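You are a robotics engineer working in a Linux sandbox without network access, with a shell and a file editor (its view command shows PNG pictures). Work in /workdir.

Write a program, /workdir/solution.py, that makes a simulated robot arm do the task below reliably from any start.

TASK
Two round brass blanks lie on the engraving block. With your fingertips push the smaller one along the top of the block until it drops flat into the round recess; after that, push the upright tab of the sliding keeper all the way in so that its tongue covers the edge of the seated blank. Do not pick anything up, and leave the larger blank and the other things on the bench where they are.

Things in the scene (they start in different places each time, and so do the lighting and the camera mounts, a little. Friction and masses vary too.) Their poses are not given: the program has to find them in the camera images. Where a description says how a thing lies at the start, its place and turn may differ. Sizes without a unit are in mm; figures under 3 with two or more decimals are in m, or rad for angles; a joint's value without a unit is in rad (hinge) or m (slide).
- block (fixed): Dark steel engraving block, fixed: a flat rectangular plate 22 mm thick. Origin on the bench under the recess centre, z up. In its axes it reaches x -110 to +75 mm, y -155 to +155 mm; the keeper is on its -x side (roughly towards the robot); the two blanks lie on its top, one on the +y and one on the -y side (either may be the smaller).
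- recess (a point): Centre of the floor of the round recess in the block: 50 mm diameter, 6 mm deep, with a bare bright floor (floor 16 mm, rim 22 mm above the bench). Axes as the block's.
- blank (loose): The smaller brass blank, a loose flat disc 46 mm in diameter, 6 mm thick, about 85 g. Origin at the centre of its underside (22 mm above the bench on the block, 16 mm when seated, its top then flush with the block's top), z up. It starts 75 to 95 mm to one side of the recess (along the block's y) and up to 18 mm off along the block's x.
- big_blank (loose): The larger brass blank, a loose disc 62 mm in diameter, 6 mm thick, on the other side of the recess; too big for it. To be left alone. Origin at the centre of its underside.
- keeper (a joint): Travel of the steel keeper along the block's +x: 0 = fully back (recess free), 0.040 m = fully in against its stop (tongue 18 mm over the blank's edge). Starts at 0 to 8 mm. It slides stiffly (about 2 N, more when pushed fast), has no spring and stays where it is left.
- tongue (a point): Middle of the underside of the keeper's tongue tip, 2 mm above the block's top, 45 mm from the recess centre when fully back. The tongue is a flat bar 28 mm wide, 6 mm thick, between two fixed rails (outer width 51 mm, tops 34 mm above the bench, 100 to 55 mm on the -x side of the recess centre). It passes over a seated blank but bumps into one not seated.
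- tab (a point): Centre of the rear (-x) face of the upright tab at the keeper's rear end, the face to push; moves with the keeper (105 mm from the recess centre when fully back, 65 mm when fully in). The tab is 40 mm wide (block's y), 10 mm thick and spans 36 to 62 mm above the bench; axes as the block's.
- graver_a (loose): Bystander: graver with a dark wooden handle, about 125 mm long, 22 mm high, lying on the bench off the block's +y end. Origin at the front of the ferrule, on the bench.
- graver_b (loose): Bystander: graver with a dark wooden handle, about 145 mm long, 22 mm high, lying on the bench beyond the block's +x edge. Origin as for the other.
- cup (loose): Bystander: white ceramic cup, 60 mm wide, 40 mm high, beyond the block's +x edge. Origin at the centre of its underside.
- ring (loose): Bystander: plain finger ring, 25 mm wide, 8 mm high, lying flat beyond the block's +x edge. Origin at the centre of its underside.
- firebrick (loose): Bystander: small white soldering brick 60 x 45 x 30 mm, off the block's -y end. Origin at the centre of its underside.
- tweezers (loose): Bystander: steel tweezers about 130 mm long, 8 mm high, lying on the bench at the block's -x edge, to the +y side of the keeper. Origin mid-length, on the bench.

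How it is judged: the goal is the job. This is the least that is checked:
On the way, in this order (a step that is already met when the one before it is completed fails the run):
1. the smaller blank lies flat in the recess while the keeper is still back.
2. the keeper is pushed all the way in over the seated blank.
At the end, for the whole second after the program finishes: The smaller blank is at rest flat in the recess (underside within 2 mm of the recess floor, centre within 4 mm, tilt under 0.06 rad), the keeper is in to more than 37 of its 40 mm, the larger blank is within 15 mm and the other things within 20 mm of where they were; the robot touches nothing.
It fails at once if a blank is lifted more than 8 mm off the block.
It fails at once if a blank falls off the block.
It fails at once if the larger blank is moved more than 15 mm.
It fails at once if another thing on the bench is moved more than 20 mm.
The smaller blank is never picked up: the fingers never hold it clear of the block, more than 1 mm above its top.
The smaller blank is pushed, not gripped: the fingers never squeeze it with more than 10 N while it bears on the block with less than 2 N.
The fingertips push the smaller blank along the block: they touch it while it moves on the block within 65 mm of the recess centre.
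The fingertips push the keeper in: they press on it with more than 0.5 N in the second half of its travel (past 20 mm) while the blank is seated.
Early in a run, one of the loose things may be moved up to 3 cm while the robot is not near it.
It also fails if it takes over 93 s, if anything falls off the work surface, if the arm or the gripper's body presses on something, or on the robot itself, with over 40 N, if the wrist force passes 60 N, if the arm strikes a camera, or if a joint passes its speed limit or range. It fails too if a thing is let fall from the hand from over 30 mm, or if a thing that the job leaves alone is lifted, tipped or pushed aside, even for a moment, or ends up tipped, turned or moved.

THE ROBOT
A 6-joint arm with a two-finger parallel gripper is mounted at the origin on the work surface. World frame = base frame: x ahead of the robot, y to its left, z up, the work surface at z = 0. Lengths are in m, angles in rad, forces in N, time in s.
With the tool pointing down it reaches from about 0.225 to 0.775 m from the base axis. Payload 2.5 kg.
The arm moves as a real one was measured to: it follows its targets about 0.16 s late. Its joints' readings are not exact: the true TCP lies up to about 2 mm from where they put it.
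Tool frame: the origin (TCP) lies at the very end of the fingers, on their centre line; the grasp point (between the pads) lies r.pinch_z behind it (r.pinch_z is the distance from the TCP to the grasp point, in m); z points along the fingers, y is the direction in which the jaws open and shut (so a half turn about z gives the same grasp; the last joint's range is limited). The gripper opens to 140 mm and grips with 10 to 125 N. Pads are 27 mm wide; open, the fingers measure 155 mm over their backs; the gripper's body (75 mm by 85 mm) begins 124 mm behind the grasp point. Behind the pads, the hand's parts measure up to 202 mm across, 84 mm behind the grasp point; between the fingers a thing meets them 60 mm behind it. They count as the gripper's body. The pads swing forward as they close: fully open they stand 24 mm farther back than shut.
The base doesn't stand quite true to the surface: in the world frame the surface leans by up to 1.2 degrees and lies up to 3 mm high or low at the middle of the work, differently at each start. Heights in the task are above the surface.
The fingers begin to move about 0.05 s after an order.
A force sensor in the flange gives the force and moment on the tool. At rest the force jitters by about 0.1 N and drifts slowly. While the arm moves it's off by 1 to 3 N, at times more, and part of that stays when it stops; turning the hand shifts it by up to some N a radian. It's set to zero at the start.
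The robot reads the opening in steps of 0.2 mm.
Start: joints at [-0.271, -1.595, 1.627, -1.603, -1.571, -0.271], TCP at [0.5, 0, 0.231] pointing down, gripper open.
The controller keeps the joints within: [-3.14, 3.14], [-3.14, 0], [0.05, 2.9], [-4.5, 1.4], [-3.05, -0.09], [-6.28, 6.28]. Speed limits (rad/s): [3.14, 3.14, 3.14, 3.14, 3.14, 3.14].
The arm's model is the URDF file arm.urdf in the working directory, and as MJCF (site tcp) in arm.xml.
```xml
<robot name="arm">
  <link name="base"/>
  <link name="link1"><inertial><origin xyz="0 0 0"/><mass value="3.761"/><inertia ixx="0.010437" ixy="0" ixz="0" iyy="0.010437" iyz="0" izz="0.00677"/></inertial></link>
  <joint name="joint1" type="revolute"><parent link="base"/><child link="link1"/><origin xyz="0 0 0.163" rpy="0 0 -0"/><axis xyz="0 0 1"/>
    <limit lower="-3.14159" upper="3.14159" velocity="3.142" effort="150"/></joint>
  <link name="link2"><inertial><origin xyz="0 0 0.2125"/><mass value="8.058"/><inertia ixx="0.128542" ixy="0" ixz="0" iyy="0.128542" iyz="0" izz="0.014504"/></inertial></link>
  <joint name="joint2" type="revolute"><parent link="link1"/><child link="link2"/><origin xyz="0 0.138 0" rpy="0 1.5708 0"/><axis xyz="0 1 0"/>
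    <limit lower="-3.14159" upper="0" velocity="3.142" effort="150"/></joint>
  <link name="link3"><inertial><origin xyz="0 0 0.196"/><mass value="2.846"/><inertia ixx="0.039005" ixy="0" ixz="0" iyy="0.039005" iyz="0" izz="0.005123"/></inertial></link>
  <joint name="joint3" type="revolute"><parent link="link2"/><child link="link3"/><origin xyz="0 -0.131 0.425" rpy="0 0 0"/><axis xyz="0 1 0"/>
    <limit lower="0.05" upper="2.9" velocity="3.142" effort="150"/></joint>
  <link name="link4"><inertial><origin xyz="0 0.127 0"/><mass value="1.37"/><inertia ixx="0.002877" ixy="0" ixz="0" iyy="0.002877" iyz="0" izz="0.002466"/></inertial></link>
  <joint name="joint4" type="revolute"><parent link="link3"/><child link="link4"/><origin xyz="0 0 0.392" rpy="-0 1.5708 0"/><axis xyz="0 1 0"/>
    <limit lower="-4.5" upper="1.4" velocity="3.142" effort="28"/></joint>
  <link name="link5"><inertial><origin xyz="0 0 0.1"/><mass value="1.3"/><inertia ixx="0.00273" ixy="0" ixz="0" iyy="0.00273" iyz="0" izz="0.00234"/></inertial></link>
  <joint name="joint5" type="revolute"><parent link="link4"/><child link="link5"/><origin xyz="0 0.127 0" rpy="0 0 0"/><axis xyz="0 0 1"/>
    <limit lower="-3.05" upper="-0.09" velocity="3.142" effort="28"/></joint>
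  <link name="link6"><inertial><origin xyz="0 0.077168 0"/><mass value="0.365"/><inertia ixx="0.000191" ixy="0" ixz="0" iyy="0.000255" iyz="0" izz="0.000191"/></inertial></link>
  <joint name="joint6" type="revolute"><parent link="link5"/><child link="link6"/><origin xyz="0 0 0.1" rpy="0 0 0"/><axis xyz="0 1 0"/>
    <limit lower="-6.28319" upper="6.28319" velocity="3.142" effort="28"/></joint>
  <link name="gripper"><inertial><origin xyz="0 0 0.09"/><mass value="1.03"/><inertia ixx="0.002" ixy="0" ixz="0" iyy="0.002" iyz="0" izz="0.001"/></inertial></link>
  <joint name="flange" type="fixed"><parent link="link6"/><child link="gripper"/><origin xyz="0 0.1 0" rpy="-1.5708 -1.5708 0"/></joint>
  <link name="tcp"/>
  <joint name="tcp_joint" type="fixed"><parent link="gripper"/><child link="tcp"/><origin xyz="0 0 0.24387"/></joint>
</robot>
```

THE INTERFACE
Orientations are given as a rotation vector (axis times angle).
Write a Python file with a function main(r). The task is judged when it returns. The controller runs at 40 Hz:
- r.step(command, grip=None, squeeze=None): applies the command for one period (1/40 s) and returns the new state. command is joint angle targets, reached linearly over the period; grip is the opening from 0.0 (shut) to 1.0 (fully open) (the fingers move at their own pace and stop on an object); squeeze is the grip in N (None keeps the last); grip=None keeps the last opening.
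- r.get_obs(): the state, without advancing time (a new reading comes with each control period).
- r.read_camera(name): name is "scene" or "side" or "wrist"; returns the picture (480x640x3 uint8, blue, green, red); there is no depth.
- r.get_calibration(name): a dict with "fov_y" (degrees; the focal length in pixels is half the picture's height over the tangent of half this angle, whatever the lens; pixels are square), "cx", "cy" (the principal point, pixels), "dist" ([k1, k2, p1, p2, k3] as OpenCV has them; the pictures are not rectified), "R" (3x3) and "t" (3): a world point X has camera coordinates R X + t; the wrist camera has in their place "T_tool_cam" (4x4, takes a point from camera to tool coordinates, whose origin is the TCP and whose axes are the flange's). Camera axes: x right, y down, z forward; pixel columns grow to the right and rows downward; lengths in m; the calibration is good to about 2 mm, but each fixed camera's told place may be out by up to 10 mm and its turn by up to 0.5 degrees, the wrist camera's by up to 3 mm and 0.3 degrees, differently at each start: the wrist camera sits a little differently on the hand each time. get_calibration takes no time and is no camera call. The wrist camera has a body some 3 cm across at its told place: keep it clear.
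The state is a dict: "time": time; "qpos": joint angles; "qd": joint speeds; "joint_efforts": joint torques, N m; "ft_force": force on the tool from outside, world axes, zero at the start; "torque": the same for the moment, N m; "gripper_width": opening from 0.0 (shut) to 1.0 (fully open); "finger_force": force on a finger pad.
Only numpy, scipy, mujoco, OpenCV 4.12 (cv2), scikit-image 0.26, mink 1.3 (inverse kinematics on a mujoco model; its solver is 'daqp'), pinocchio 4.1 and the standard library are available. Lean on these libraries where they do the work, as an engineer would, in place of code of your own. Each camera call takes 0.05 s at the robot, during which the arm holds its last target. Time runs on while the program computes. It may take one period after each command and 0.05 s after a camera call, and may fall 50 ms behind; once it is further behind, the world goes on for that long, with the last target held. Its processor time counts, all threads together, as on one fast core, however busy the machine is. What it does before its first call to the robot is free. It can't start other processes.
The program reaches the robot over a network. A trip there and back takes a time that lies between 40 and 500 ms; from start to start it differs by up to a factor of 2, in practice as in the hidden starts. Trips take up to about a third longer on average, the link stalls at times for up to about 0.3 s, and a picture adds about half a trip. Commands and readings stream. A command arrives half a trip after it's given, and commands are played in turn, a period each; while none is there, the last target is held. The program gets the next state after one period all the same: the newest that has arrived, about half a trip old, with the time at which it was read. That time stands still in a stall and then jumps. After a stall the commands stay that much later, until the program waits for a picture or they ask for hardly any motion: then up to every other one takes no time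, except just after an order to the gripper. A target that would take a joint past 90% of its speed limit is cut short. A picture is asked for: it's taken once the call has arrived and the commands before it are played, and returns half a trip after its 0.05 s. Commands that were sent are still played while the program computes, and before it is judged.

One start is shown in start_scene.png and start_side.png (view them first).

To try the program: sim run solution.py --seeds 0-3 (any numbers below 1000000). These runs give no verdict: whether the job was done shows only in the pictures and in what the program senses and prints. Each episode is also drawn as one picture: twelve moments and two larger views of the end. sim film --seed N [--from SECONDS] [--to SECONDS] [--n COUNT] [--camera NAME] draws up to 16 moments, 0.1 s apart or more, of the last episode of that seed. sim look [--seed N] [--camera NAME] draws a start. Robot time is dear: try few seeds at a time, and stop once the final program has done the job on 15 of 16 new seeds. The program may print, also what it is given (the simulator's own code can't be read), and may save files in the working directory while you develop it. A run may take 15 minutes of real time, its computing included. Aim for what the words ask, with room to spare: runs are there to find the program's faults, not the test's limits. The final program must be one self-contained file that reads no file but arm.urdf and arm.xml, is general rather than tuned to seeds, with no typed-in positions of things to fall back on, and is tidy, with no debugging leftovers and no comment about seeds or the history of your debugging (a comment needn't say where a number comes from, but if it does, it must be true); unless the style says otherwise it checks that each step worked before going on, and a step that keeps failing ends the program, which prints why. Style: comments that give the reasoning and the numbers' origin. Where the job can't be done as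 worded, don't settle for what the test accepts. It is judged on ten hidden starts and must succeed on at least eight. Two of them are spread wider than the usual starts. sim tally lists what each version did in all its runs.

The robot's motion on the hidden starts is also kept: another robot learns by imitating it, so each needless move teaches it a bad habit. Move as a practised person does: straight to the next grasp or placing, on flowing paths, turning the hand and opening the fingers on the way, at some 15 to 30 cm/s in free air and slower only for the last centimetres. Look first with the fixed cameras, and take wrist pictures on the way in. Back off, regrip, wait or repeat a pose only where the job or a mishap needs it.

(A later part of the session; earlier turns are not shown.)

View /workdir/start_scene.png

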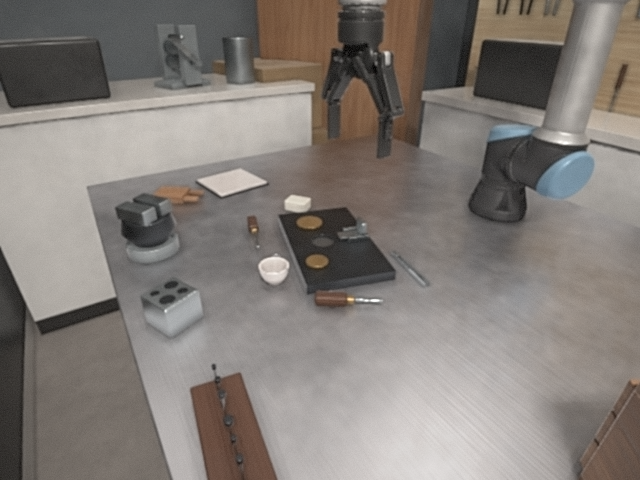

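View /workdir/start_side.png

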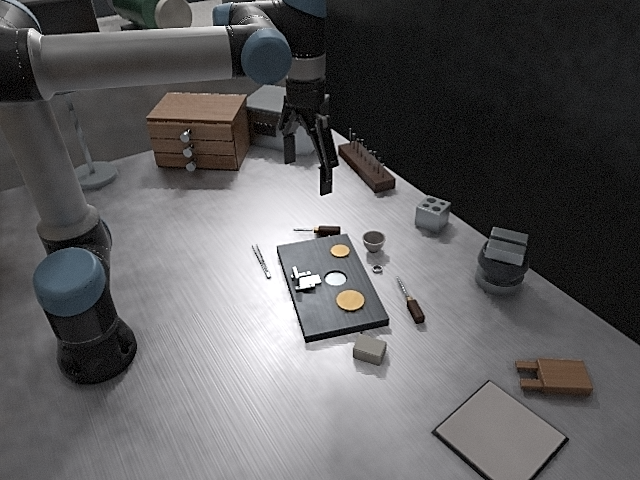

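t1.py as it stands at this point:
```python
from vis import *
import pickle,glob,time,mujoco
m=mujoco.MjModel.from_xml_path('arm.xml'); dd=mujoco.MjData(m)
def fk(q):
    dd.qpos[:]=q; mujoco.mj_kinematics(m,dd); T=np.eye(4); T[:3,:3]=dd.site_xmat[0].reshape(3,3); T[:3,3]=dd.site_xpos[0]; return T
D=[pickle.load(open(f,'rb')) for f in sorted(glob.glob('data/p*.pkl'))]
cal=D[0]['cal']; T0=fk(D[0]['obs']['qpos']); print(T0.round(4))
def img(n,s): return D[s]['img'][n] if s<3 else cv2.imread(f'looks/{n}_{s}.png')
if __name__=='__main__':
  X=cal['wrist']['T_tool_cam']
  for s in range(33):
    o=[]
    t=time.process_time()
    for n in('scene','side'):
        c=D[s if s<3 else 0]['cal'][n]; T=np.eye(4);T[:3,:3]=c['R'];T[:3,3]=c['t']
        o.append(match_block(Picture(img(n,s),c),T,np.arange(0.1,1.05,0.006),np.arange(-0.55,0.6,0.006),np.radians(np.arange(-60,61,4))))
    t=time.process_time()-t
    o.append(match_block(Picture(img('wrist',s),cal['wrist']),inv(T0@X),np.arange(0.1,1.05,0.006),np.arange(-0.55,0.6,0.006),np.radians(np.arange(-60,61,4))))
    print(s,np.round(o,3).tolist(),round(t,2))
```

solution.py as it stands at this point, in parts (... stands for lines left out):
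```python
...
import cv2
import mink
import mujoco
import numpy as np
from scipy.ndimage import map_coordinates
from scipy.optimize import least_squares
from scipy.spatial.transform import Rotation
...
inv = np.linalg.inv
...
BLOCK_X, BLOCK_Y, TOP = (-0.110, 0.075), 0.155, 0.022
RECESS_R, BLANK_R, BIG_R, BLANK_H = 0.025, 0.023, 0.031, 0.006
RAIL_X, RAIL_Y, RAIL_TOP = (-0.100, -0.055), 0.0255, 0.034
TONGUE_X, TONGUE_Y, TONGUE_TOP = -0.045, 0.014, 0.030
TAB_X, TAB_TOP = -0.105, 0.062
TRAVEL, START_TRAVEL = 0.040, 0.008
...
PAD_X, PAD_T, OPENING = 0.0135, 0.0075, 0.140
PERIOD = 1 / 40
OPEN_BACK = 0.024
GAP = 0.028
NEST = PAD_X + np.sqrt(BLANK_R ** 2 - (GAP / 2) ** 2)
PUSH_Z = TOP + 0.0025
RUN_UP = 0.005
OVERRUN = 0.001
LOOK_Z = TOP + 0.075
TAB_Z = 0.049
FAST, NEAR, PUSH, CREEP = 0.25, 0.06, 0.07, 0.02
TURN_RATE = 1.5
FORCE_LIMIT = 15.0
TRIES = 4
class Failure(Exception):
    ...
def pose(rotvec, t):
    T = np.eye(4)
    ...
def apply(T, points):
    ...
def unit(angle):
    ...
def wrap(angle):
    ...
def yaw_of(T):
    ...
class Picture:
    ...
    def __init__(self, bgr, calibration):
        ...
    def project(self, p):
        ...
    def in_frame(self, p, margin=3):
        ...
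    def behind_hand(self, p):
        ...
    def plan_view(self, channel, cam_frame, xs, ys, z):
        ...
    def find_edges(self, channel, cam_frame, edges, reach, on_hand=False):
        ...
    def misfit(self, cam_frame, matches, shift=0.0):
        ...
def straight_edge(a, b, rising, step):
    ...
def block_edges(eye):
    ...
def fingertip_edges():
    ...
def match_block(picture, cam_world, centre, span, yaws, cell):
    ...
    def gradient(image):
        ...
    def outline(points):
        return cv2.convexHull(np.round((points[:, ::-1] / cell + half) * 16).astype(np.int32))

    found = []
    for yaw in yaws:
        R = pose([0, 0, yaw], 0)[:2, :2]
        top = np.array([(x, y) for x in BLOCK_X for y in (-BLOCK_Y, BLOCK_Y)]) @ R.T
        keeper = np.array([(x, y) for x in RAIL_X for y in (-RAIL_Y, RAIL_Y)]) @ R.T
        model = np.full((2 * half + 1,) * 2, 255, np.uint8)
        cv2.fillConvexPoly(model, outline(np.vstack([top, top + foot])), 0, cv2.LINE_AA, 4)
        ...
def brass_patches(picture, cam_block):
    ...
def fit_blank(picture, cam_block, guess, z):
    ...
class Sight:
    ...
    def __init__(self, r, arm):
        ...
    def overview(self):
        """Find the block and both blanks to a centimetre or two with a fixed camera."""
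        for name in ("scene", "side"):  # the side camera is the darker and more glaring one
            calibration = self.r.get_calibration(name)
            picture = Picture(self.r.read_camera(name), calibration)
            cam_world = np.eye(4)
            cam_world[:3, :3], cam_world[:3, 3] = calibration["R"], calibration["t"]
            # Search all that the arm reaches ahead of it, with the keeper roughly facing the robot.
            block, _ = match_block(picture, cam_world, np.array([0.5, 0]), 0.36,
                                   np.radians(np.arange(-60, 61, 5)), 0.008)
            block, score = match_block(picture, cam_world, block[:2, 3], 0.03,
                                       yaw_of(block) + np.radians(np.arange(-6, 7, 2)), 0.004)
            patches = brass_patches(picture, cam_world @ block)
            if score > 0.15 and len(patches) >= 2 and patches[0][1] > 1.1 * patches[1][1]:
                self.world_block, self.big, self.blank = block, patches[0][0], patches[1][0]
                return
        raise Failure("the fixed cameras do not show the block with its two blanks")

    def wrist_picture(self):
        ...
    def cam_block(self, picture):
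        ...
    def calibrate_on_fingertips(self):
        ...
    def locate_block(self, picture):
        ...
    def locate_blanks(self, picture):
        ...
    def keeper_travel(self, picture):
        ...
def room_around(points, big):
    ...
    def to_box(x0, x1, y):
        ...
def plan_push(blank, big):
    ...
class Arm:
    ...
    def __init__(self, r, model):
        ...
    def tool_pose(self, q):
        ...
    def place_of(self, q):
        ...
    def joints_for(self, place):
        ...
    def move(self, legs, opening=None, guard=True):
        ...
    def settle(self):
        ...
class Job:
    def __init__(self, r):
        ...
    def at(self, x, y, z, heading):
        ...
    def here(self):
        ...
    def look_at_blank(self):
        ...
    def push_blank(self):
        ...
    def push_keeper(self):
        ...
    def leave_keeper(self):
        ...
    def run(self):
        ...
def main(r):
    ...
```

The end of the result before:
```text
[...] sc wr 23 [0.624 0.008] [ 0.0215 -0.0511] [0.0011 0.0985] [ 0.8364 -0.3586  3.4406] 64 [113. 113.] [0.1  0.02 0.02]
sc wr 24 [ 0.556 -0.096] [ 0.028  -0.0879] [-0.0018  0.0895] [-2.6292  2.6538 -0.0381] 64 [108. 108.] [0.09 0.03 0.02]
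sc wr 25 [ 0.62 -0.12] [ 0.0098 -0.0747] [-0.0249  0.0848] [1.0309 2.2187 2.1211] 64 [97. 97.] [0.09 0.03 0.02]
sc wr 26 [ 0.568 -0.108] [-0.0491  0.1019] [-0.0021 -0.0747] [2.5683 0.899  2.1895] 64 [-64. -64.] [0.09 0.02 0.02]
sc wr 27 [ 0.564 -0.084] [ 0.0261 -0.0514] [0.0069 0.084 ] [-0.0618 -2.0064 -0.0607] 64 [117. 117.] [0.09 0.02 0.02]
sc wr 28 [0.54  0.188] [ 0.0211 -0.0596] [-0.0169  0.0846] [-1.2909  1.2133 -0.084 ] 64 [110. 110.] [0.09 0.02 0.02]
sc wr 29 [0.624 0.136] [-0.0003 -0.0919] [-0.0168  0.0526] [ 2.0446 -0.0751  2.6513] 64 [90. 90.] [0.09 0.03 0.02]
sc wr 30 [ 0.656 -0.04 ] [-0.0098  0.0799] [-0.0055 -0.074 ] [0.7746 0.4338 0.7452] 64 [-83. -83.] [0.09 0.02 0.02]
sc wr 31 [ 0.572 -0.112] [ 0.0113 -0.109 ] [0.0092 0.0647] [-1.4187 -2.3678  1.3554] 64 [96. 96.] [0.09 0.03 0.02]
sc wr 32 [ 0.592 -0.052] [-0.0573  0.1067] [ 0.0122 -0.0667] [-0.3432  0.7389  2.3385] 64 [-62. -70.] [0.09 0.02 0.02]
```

```bash
cd /workdir; cat > t4.py <<'EOF'
from t1 import D,img,cal
import numpy as np,types,io,contextlib
truth={0:(11,93),2:(4,89),3:(-15,83),6:(7,-93),8:(-14,-86),9:(-17,-86),10:(0,77),12:(-6,79),13:(-15,93),14:(-1,-83),15:(-2,-76),16:(4,75),17:(9,-94),18:(-1,-93),20:(7,-86),22:(-16,-84),23:(6,91),24:(2,86),25:(-18,79),26:(2,-91),27:(15,91),30:(-4,-83),31:(6,76),32:(12,-86)}
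src=open('solution.py').read()
class R:
    def __init__(s,k): s.k=k
    def get_obs(s): return D[0]['obs']
    def get_calibration(s,n): return D[s.k if s.k<3 else 0]['cal'][n]
    def read_camera(s,n): return img(n,s.k)
for cam in ('("scene",)','("side",)'):
  for v in (0,100,160,210,255):
    S=types.ModuleType('s'); exec(src.replace('("scene", "side")',cam).replace("top + foot])), 0, cv2.LINE_AA, 4)","top + foot])), %d, cv2.LINE_AA, 4); cv2.fillConvexPoly(model, outline(top), 0, cv2.LINE_AA, 4)"%v),S.__dict__)
    E=[];bad=[]
    for k in range(33):
        j=S.Job(R(k))
        try: j.sight.overview()
        except S.Failure: bad.append(k); continue
        if k in truth: E.append(j.sight.big*1e3-truth[k])
    print(cam,v,np.mean(E,0).round(1),np.std(E,0).round(1),np.abs(E).max(0).round(1),bad)
EOF
python3 t4.py
```

```text
[[ 1.      0.     -0.      0.5   ]
 [ 0.     -1.     -0.      0.    ]
 [-0.      0.     -1.      0.2312]
 [ 0.      0.      0.      1.    ]]
("scene",) 0 [-2.9  8.2] [2.7 8.1] [ 8.8 27.1] []
("scene",) 100 [-3.3 -0.5] [2.5 9.1] [ 9.3 23.2] []
("scene",) 160 [-3.1 -4.6] [3.8 9.2] [12.9 24.7] []
("scene",) 210 [-3.  -4.9] [4.2 9. ] [12.9 24.7] []
("scene",) 255 [-3.2 -5.3] [4.4 9. ] [12.9 24.7] []
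("side",) 0 [ 1.4 -6.1] [ 7.8 36.5] [ 34.3 171.1] [18, 30]
("side",) 100 [ 3.4 -3.5] [ 7.2 36.8] [ 34.3 171.1] [18, 30]
("side",) 160 [ 4.2 -0.9] [ 7.9 37.3] [ 38.3 170.7] [18, 30]
("side",) 210 [5.5 0.8] [ 7.6 37.6] [ 38.3 170.7] [18, 30]
("side",) 255 [5.9 2.1] [ 7.6 37.9] [ 38.3 170.7] [18, 30]
```

```bash
cd /workdir; python3 - <<'EOF'
s=open('solution.py').read()
s=s.replace("""top + foot])), 0, cv2.LINE_AA, 4)
""","""top + foot])), 100, cv2.LINE_AA, 4)  # grey sides
        cv2.fillConvexPoly(model, outline(top), 0, cv2.LINE_AA, 4)
""")
open('solution.py','w').write(s)
EOF
cat solution.py rec.py touch.py > dev_touch.py; sim run dev_touch.py --seeds 0-2
```

```text
seed 0: ran (15.39 s, 0.17 s of it while the program computed)
  peaks (forces smoothed over 0.04 s; joint_speed as a share of its limit): {'wrist_N': 25.71, 'joint_speed': 0.3}
  printed:
    overview [ 0.56  -0.092  0.   ] -0.34906585039886584 [-0.0732 -0.106 ] [0.0106 0.1008]
    edges 97 True [-0.0737 -0.1151] [0.0106 0.1008]
    block [ 0.5718 -0.0794 -0.0022] [ 0.0114  0.0061 -0.3454]
    [[-0.0976 -0.143   0.8618]
     [-0.0128 -0.028   1.1411]]
    TOUCH at -0.098 -0.143: contact 2.95 mm, cmd 1.85 [3.5 5.2 6.  7.3 8.4 9.6]
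    push False
    True [-0.0733 -0.1145]
    TOUCH at -0.013 -0.028: contact -0.05 mm, cmd -1.15 [3.1 3.6 3.9 5.3 5.8 6.2]
    key 46165
seed 1: ran (18.07 s, 0.17 s of it while the program computed)
  peaks (forces smoothed over 0.04 s; joint_speed as a share of its limit): {'wrist_N': 13.78, 'joint_speed': 0.43}
  printed:
    overview [0.652 0.2   0.   ] 0.31415926535897926 [-0.012  -0.0728] [-0.0109  0.0743]
    edges 67 True [-0.0041 -0.0704] [-0.0109  0.0743]
    block [0.6356 0.1886 0.0143] [ 0.1801 -0.0799  0.3172]
    [[-0.0063 -0.1071  1.5122]
     [-0.0018 -0.0307  1.5122]]
    TOUCH at -0.006 -0.107: contact 3.03 mm, cmd 1.95 [2.4 2.9 3.9 4.2 4.9 5.7]
    push True
    False [-0.0041 -0.0704]
    TOUCH at -0.002 -0.031: contact -3.96 mm, cmd -5.00 [ 0.2  0.3  0.2 -0.   0.4  0.4]
    key 45193
seed 2: ran (16.15 s, 0.17 s of it while the program computed)
  peaks (forces smoothed over 0.04 s; joint_speed as a share of its limit): {'wrist_N': 24.19, 'joint_speed': 0.53}
  printed:
    overview [0.604 0.028 0.   ] -0.29670597283903605 [-0.0205 -0.0919] [-0.0019  0.0763]
    edges 109 True [-0.0181 -0.0877] [-0.0019  0.0763]
    block [ 0.5935 -0.0003 -0.0033] [ 0.0101 -0.0203 -0.2938]
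    [[-0.0256 -0.1237  1.3669]
     [-0.0062 -0.0301  1.3669]]
    TOUCH at -0.026 -0.124: contact 1.70 mm, cmd 0.40 [4.1 5.1 5.3 5.8 6.8 7.8]
    push False
    True [-0.0179 -0.0873]
    TOUCH at -0.006 -0.030: contact -0.07 mm, cmd -1.30 [3.2 3.6 3.6 4.3 4.8 6.1]
    key 47959
seed 0 drawn, picture: /workdir/pics/film_6_0.png
seed 1 drawn, picture: /workdir/pics/film_6_1.png
seed 2 drawn, picture: /workdir/pics/film_6_2.png
3 run
```

```bash
cd /workdir; cat > show.py <<'EOF'
import pickle,sys,cv2,numpy as np
rows=[]
for f in sys.argv[1:]:
    L=pickle.load(open(f,'rb'))
    ims=[(255*(p[1]/255.)**.7).astype(np.uint8) for p in L['pics'] if p[0]=='wrist'][1:5]
    rows.append(ims)
n=max(map(len,rows))
cv2.imwrite('pics/m.png',np.vstack([np.hstack(r+[np.zeros((480,640,3),np.uint8)]*(n-len(r))) for r in rows]))
EOF
python3 show.py data/touch_46165.pkl data/touch_45193.pkl data/touch_47959.pkl
python3 - <<'EOF'
import pickle,numpy as np,solution as S,mujoco
from t1 import fk
np.set_printoptions(precision=1,suppress=True,linewidth=150)
L=pickle.load(open('data/touch_47959.pkl','rb'))
print(L['marks']); a=L['marks'][0][0]
for i in range(a+30,L['marks'][2][0]+30,2):
    q,o=L['steps'][i]; print(i,round(o['time'],2),fk(q)[:3,3]*1e3,fk(o['qpos'])[:3,3]*1e3,o['ft_force'],round(o['gripper_width']*140,1))
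EOF
```

View /workdir/pics/m.png

```text
[[ 1.      0.     -0.      0.5   ]
 [ 0.     -1.     -0.      0.    ]
 [-0.      0.     -1.      0.2312]
 [ 0.      0.      0.      1.    ]]
[(127, 'touch'), (228, 'end'), (228, 'push'), (329, 'touch'), (464, 'end')]
157 6.01 [ 532.7 -111.4   19.4] [ 532.7 -111.4   20.7] [-0.1  1.9  0.7] 28.0
159 6.09 [ 532.7 -111.4   19.3] [ 532.7 -111.4   20.5] [-0.2  2.2  0.4] 28.0
161 6.13 [ 532.7 -111.4   19.2] [ 532.7 -111.4   20.4] [0.1 2.  0.4] 28.0
163 6.18 [ 532.7 -111.4   19.1] [ 532.7 -111.4   20.3] [-0.1  2.1  0.5] 28.0
165 6.23 [ 532.7 -111.4   19. ] [ 532.7 -111.4   20.3] [0.2 1.8 0.4] 28.0
167 6.3 [ 532.7 -111.4   18.9] [ 532.7 -111.4   20.1] [0.6 1.6 0.1] 28.0
169 6.35 [ 532.7 -111.4   18.8] [ 532.7 -111.4   20. ] [0.2 1.9 0.6] 28.0
171 6.39 [ 532.7 -111.4   18.7] [ 532.7 -111.4   19.9] [0.2 1.6 0.2] 28.0
173 6.44 [ 532.7 -111.4   18.6] [ 532.7 -111.4   19.8] [0.1 1.8 0.6] 28.0
175 6.51 [ 532.7 -111.4   18.5] [ 532.7 -111.4   19.7] [-0.2  1.7  0.5] 28.0
177 6.55 [ 532.7 -111.4   18.4] [ 532.7 -111.4   19.6] [0.2 1.6 0.2] 28.0
179 6.6 [ 532.7 -111.4   18.3] [ 532.7 -111.4   19.5] [-0.5  1.3  0.2] 28.0
181 6.65 [ 532.7 -111.4   18.2] [ 532.7 -111.4   19.4] [-0.1  1.5  0.1] 28.0
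183 6.7 [ 532.7 -111.4   18.1] [ 532.7 -111.4   19.3] [0.1 1.5 0.3] 28.0
185 6.75 [ 532.7 -111.4   18. ] [ 532.7 -111.4   19.2] [0.2 1.8 0.3] 28.0
187 6.8 [ 532.7 -111.4   17.9] [ 532.7 -111.4   19.1] [0.3 1.7 0. ] 28.0
189 6.86 [ 532.7 -111.4   17.8] [ 532.7 -111.4   19. ] [0.1 1.8 0.6] 28.0
191 6.91 [ 532.7 -111.4   17.7] [ 532.7 -111.4   18.9] [0.  1.8 0.4] 28.0
193 6.95 [ 532.7 -111.4   17.6] [ 532.7 -111.4   18.8] [0.1 1.8 0.1] 28.0
195 6.98 [ 532.7 -111.4   17.5] [ 532.7 -111.4   18.7] [0.1 1.8 0.5] 28.0
197 7.02 [ 532.7 -111.4   17.4] [ 532.7 -111.4   18.7] [-0.2  1.7  2.1] 28.0
199 7.1 [ 532.7 -111.4   17.4] [ 532.8 -111.4   18.6] [-1.8  2.2  4.6] 28.0
201 7.13 [ 532.7 -111.4   17.4] [ 532.8 -111.4   18.6] [-2.2  2.2  5.7] 28.0
203 7.18 [ 532.7 -111.4   17.4] [ 532.8 -111.4   18.6] [-2.8  2.5  7.3] 28.0
205 7.25 [ 532.7 -111.4   17.4] [ 532.8 -111.4   18.6] [-3.8  2.8  9. ] 28.0
207 7.3 [ 532.7 -111.4   17.4] [ 532.8 -111.4   18.6] [-4.2  3.1 11.3] 28.0
209 7.36 [ 532.7 -111.4   17.6] [ 532.8 -111.5   18.5] [-5.3  3.5 13.4] 28.0
211 7.41 [ 532.7 -111.4   17.9] [ 532.9 -111.5   18.5] [-6.1  4.  15.2] 28.0
213 7.45 [ 532.7 -111.4   18.4] [ 532.9 -111.5   18.5] [-6.5  3.8 16.4] 28.0
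215 7.5 [ 532.7 -111.4   19.2] [ 532.9 -111.5   18.5] [-7.3  4.  18.6] 28.0
217 7.52 [ 532.7 -111.4   19.9] [ 532.9 -111.5   18.5] [-7.5  4.2 18.9] 28.0
219 7.57 [ 532.7 -111.4   20.5] [ 532.9 -111.5   18.5] [-8.4  4.6 20.9] 28.0
221 7.65 [ 532.7 -111.4   20.9] [ 532.9 -111.5   18.4] [-9.1  4.5 22.4] 28.0
223 7.68 [ 532.7 -111.4   21.1] [ 532.9 -111.5   18.4] [-9.1  4.3 22.6] 28.0
225 7.76 [ 532.7 -111.4   21.2] [ 532.9 -111.5   18.5] [-9.3  4.5 22.7] 28.0
227 7.8 [ 532.7 -111.4   21.2] [ 532.9 -111.5   18.5] [-9.2  4.7 22.7] 28.0
229 7.81 [ 532.7 -111.4   21.2] [ 532.9 -111.5   18.5] [-9.   4.7 22.4] 28.0
231 7.86 [ 532.7 -111.3   21.2] [ 532.9 -111.5   18.5] [-8.9  4.5 21.6] 28.0
233 7.96 [ 532.8 -111.1   21.2] [ 532.8 -111.4   18.6] [-5.3  3.4 12.2] 28.0
235 8.01 [ 532.9 -111.    21.2] [ 532.8 -111.4   18.7] [-2.1  2.5  3.9] 28.0
237 8.05 [ 532.9 -111.    21.1] [ 532.7 -111.4   18.8] [-0.1  1.8  0.3] 28.0
239 8.09 [ 532.9 -111.    20.8] [ 532.7 -111.4   19.2] [-0.4  2.   0.9] 28.0
241 8.1 [ 532.9 -111.1   20.3] [ 532.7 -111.4   19.3] [0.  1.5 1. ] 28.0
243 8.15 [ 532.8 -111.2   19.7] [ 532.7 -111.4   19.8] [0.2 1.6 0.4] 28.0
245 8.26 [ 532.8 -111.3   19.2] [ 532.7 -111.4   20.6] [-0.3  1.8 -0.3] 28.0
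247 8.31 [ 532.8 -111.4   18.8] [ 532.7 -111.4   20.9] [-0.3  2.  -0.4] 28.0
249 8.36 [ 532.8 -111.4   18.6] [ 532.7 -111.4   21. ] [-0.5  1.8 -0.3] 28.0
251 8.4 [ 532.8 -111.4   18.6] [ 532.7 -111.4   21.1] [-0.   1.8 -0.1] 28.0
253 8.45 [ 532.8 -111.4   18.6] [ 532.7 -111.3   21.1] [ 0.   1.6 -0.3] 28.0
255 8.5 [ 532.8 -111.4   18.6] [ 532.7 -111.2   21.1] [ 0.1  1.6 -0.4] 28.0
257 8.54 [ 532.8 -111.4   18.6] [ 532.8 -111.2   21.1] [-0.   1.7 -0.1] 28.0
```

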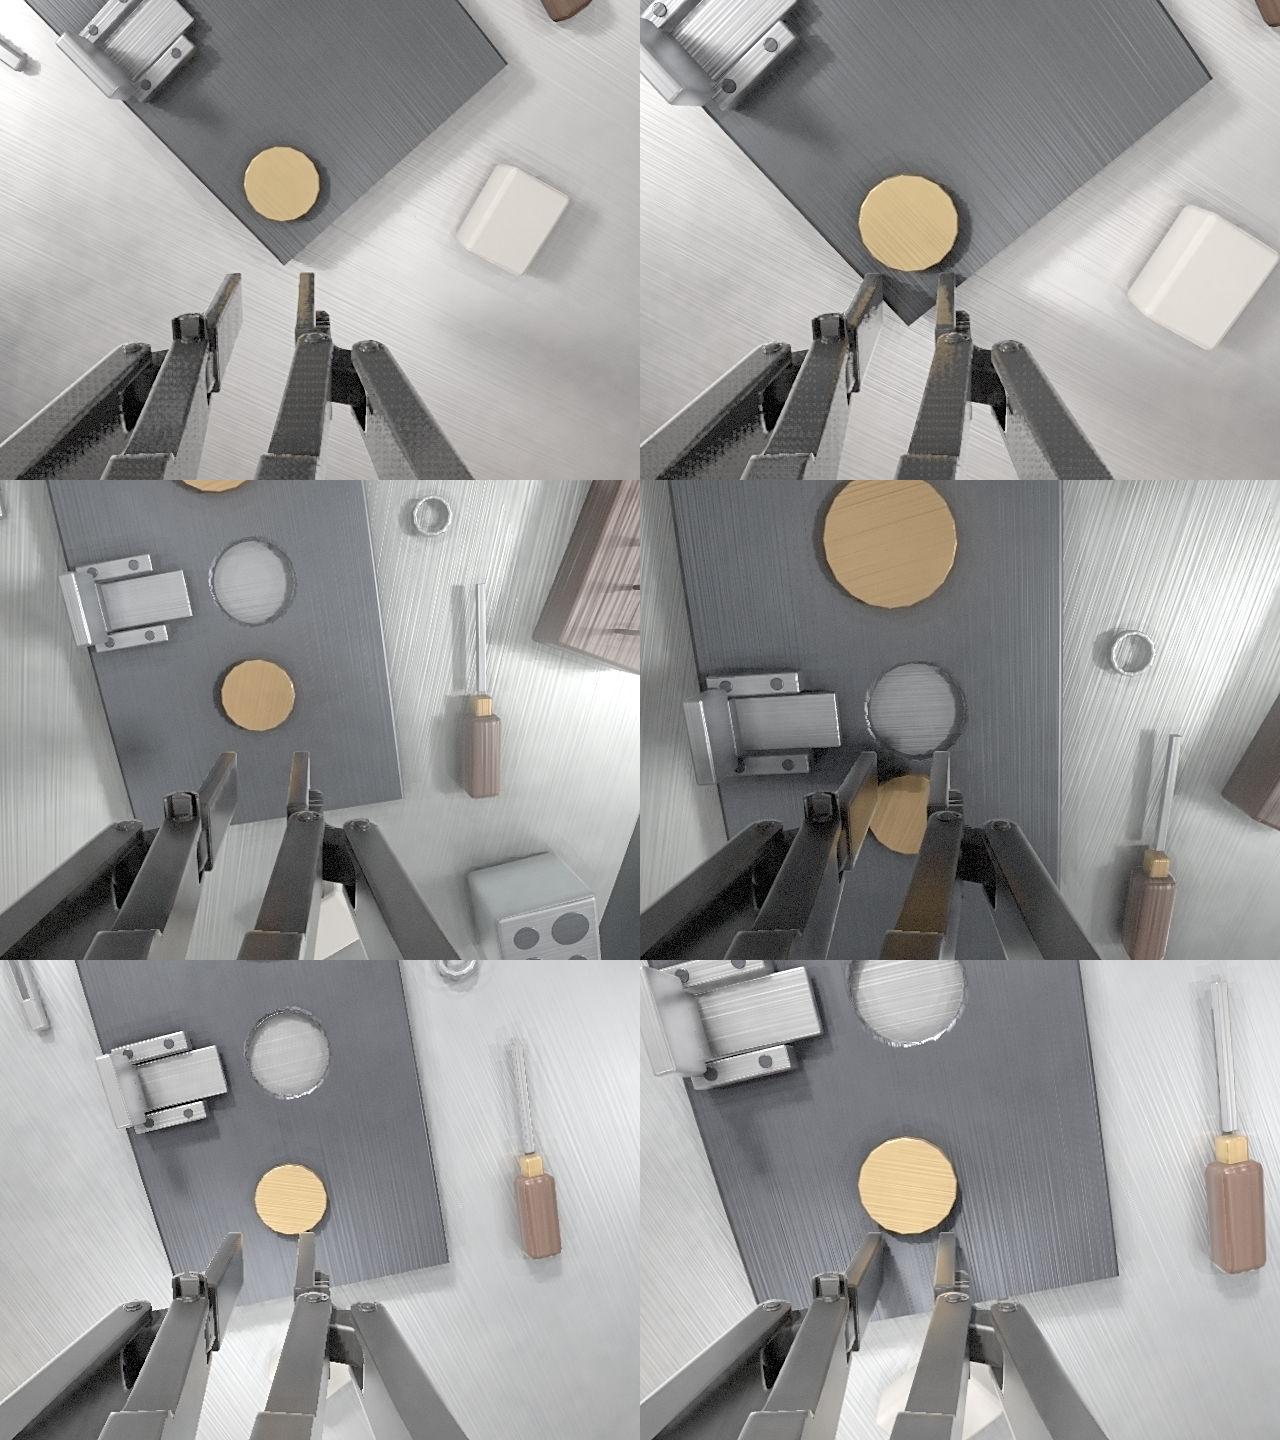

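```bash
cd /workdir; cat > replay.py <<'EOF'
import pickle,sys,cv2,numpy as np,importlib
import solution as S
np.set_printoptions(precision=4,suppress=True,linewidth=160)
class R:
    def __init__(s,f): s.L=pickle.load(open(f,'rb')); s.i=0; s.o=s.L['pics'][0][2]
    def get_obs(s): return s.o
    def get_calibration(s,n): return s.L['cal'][n]
    def read_camera(s,n):
        p=s.L['pics'][s.i]; s.i+=1; assert p[0]==n; s.o=p[2]; s.im=p[1]; return p[1]
    def step(s,*a,**k): return s.o
def draw(im,pic,T,extra=None):
    big=cv2.resize((255*(im/255.)**.6).astype(np.uint8),None,fx=2,fy=2,interpolation=cv2.INTER_CUBIC)
    a=np.linspace(0,6.28,40); e=S.block_edges(S.inv(T)[:3,3])
    pts=np.vstack([e[:,0],np.c_[.025*np.cos(a),.025*np.sin(a),a*0+S.TOP]]+([extra] if extra is not None else []))
    for p in pic.project(S.apply(T,pts)): cv2.circle(big,tuple(np.round((p+.5)*2-.5).astype(int)),1,(0,0,255),-1)
    for p in pic.find_edges(pic.grey,T,e,3)[1]: cv2.circle(big,tuple(np.round((p+.5)*2-.5).astype(int)),1,(0,255,0),-1)
    return big
if __name__=='__main__':
    out=[]
    for f in sys.argv[1:]:
        r=R(f); j=S.Job(r); s=j.sight; s.overview(); s.calibrate_on_fingertips(); p=s.wrist_picture()
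        rough,sc=S.match_block(p,s.cam_tool@S.inv(p.world_tool),s.world_block[:2,3],0.036,S.yaw_of(s.world_block)+np.radians(np.arange(-6,7,2)),0.004)
        print(rough[:3,3],S.yaw_of(rough),sc)
        a=draw(r.im,p,s.cam_tool@S.inv(p.world_tool)@rough)
        s.locate_block(p); out.append(np.hstack([a[:760,:1100],draw(r.im,p,s.cam_block(p))[:760,:1100]]))
    cv2.imwrite('pics/m.png',np.vstack(out))
EOF
python3 replay.py data/touch_45193.pkl data/touch_47959.pkl
```

View /workdir/pics/m.png

```text
[0.632 0.184 0.   ] 0.34906585039886584 0.17376866936683655
[0.592 0.    0.   ] -0.29670597283903605 0.18195287883281708
```

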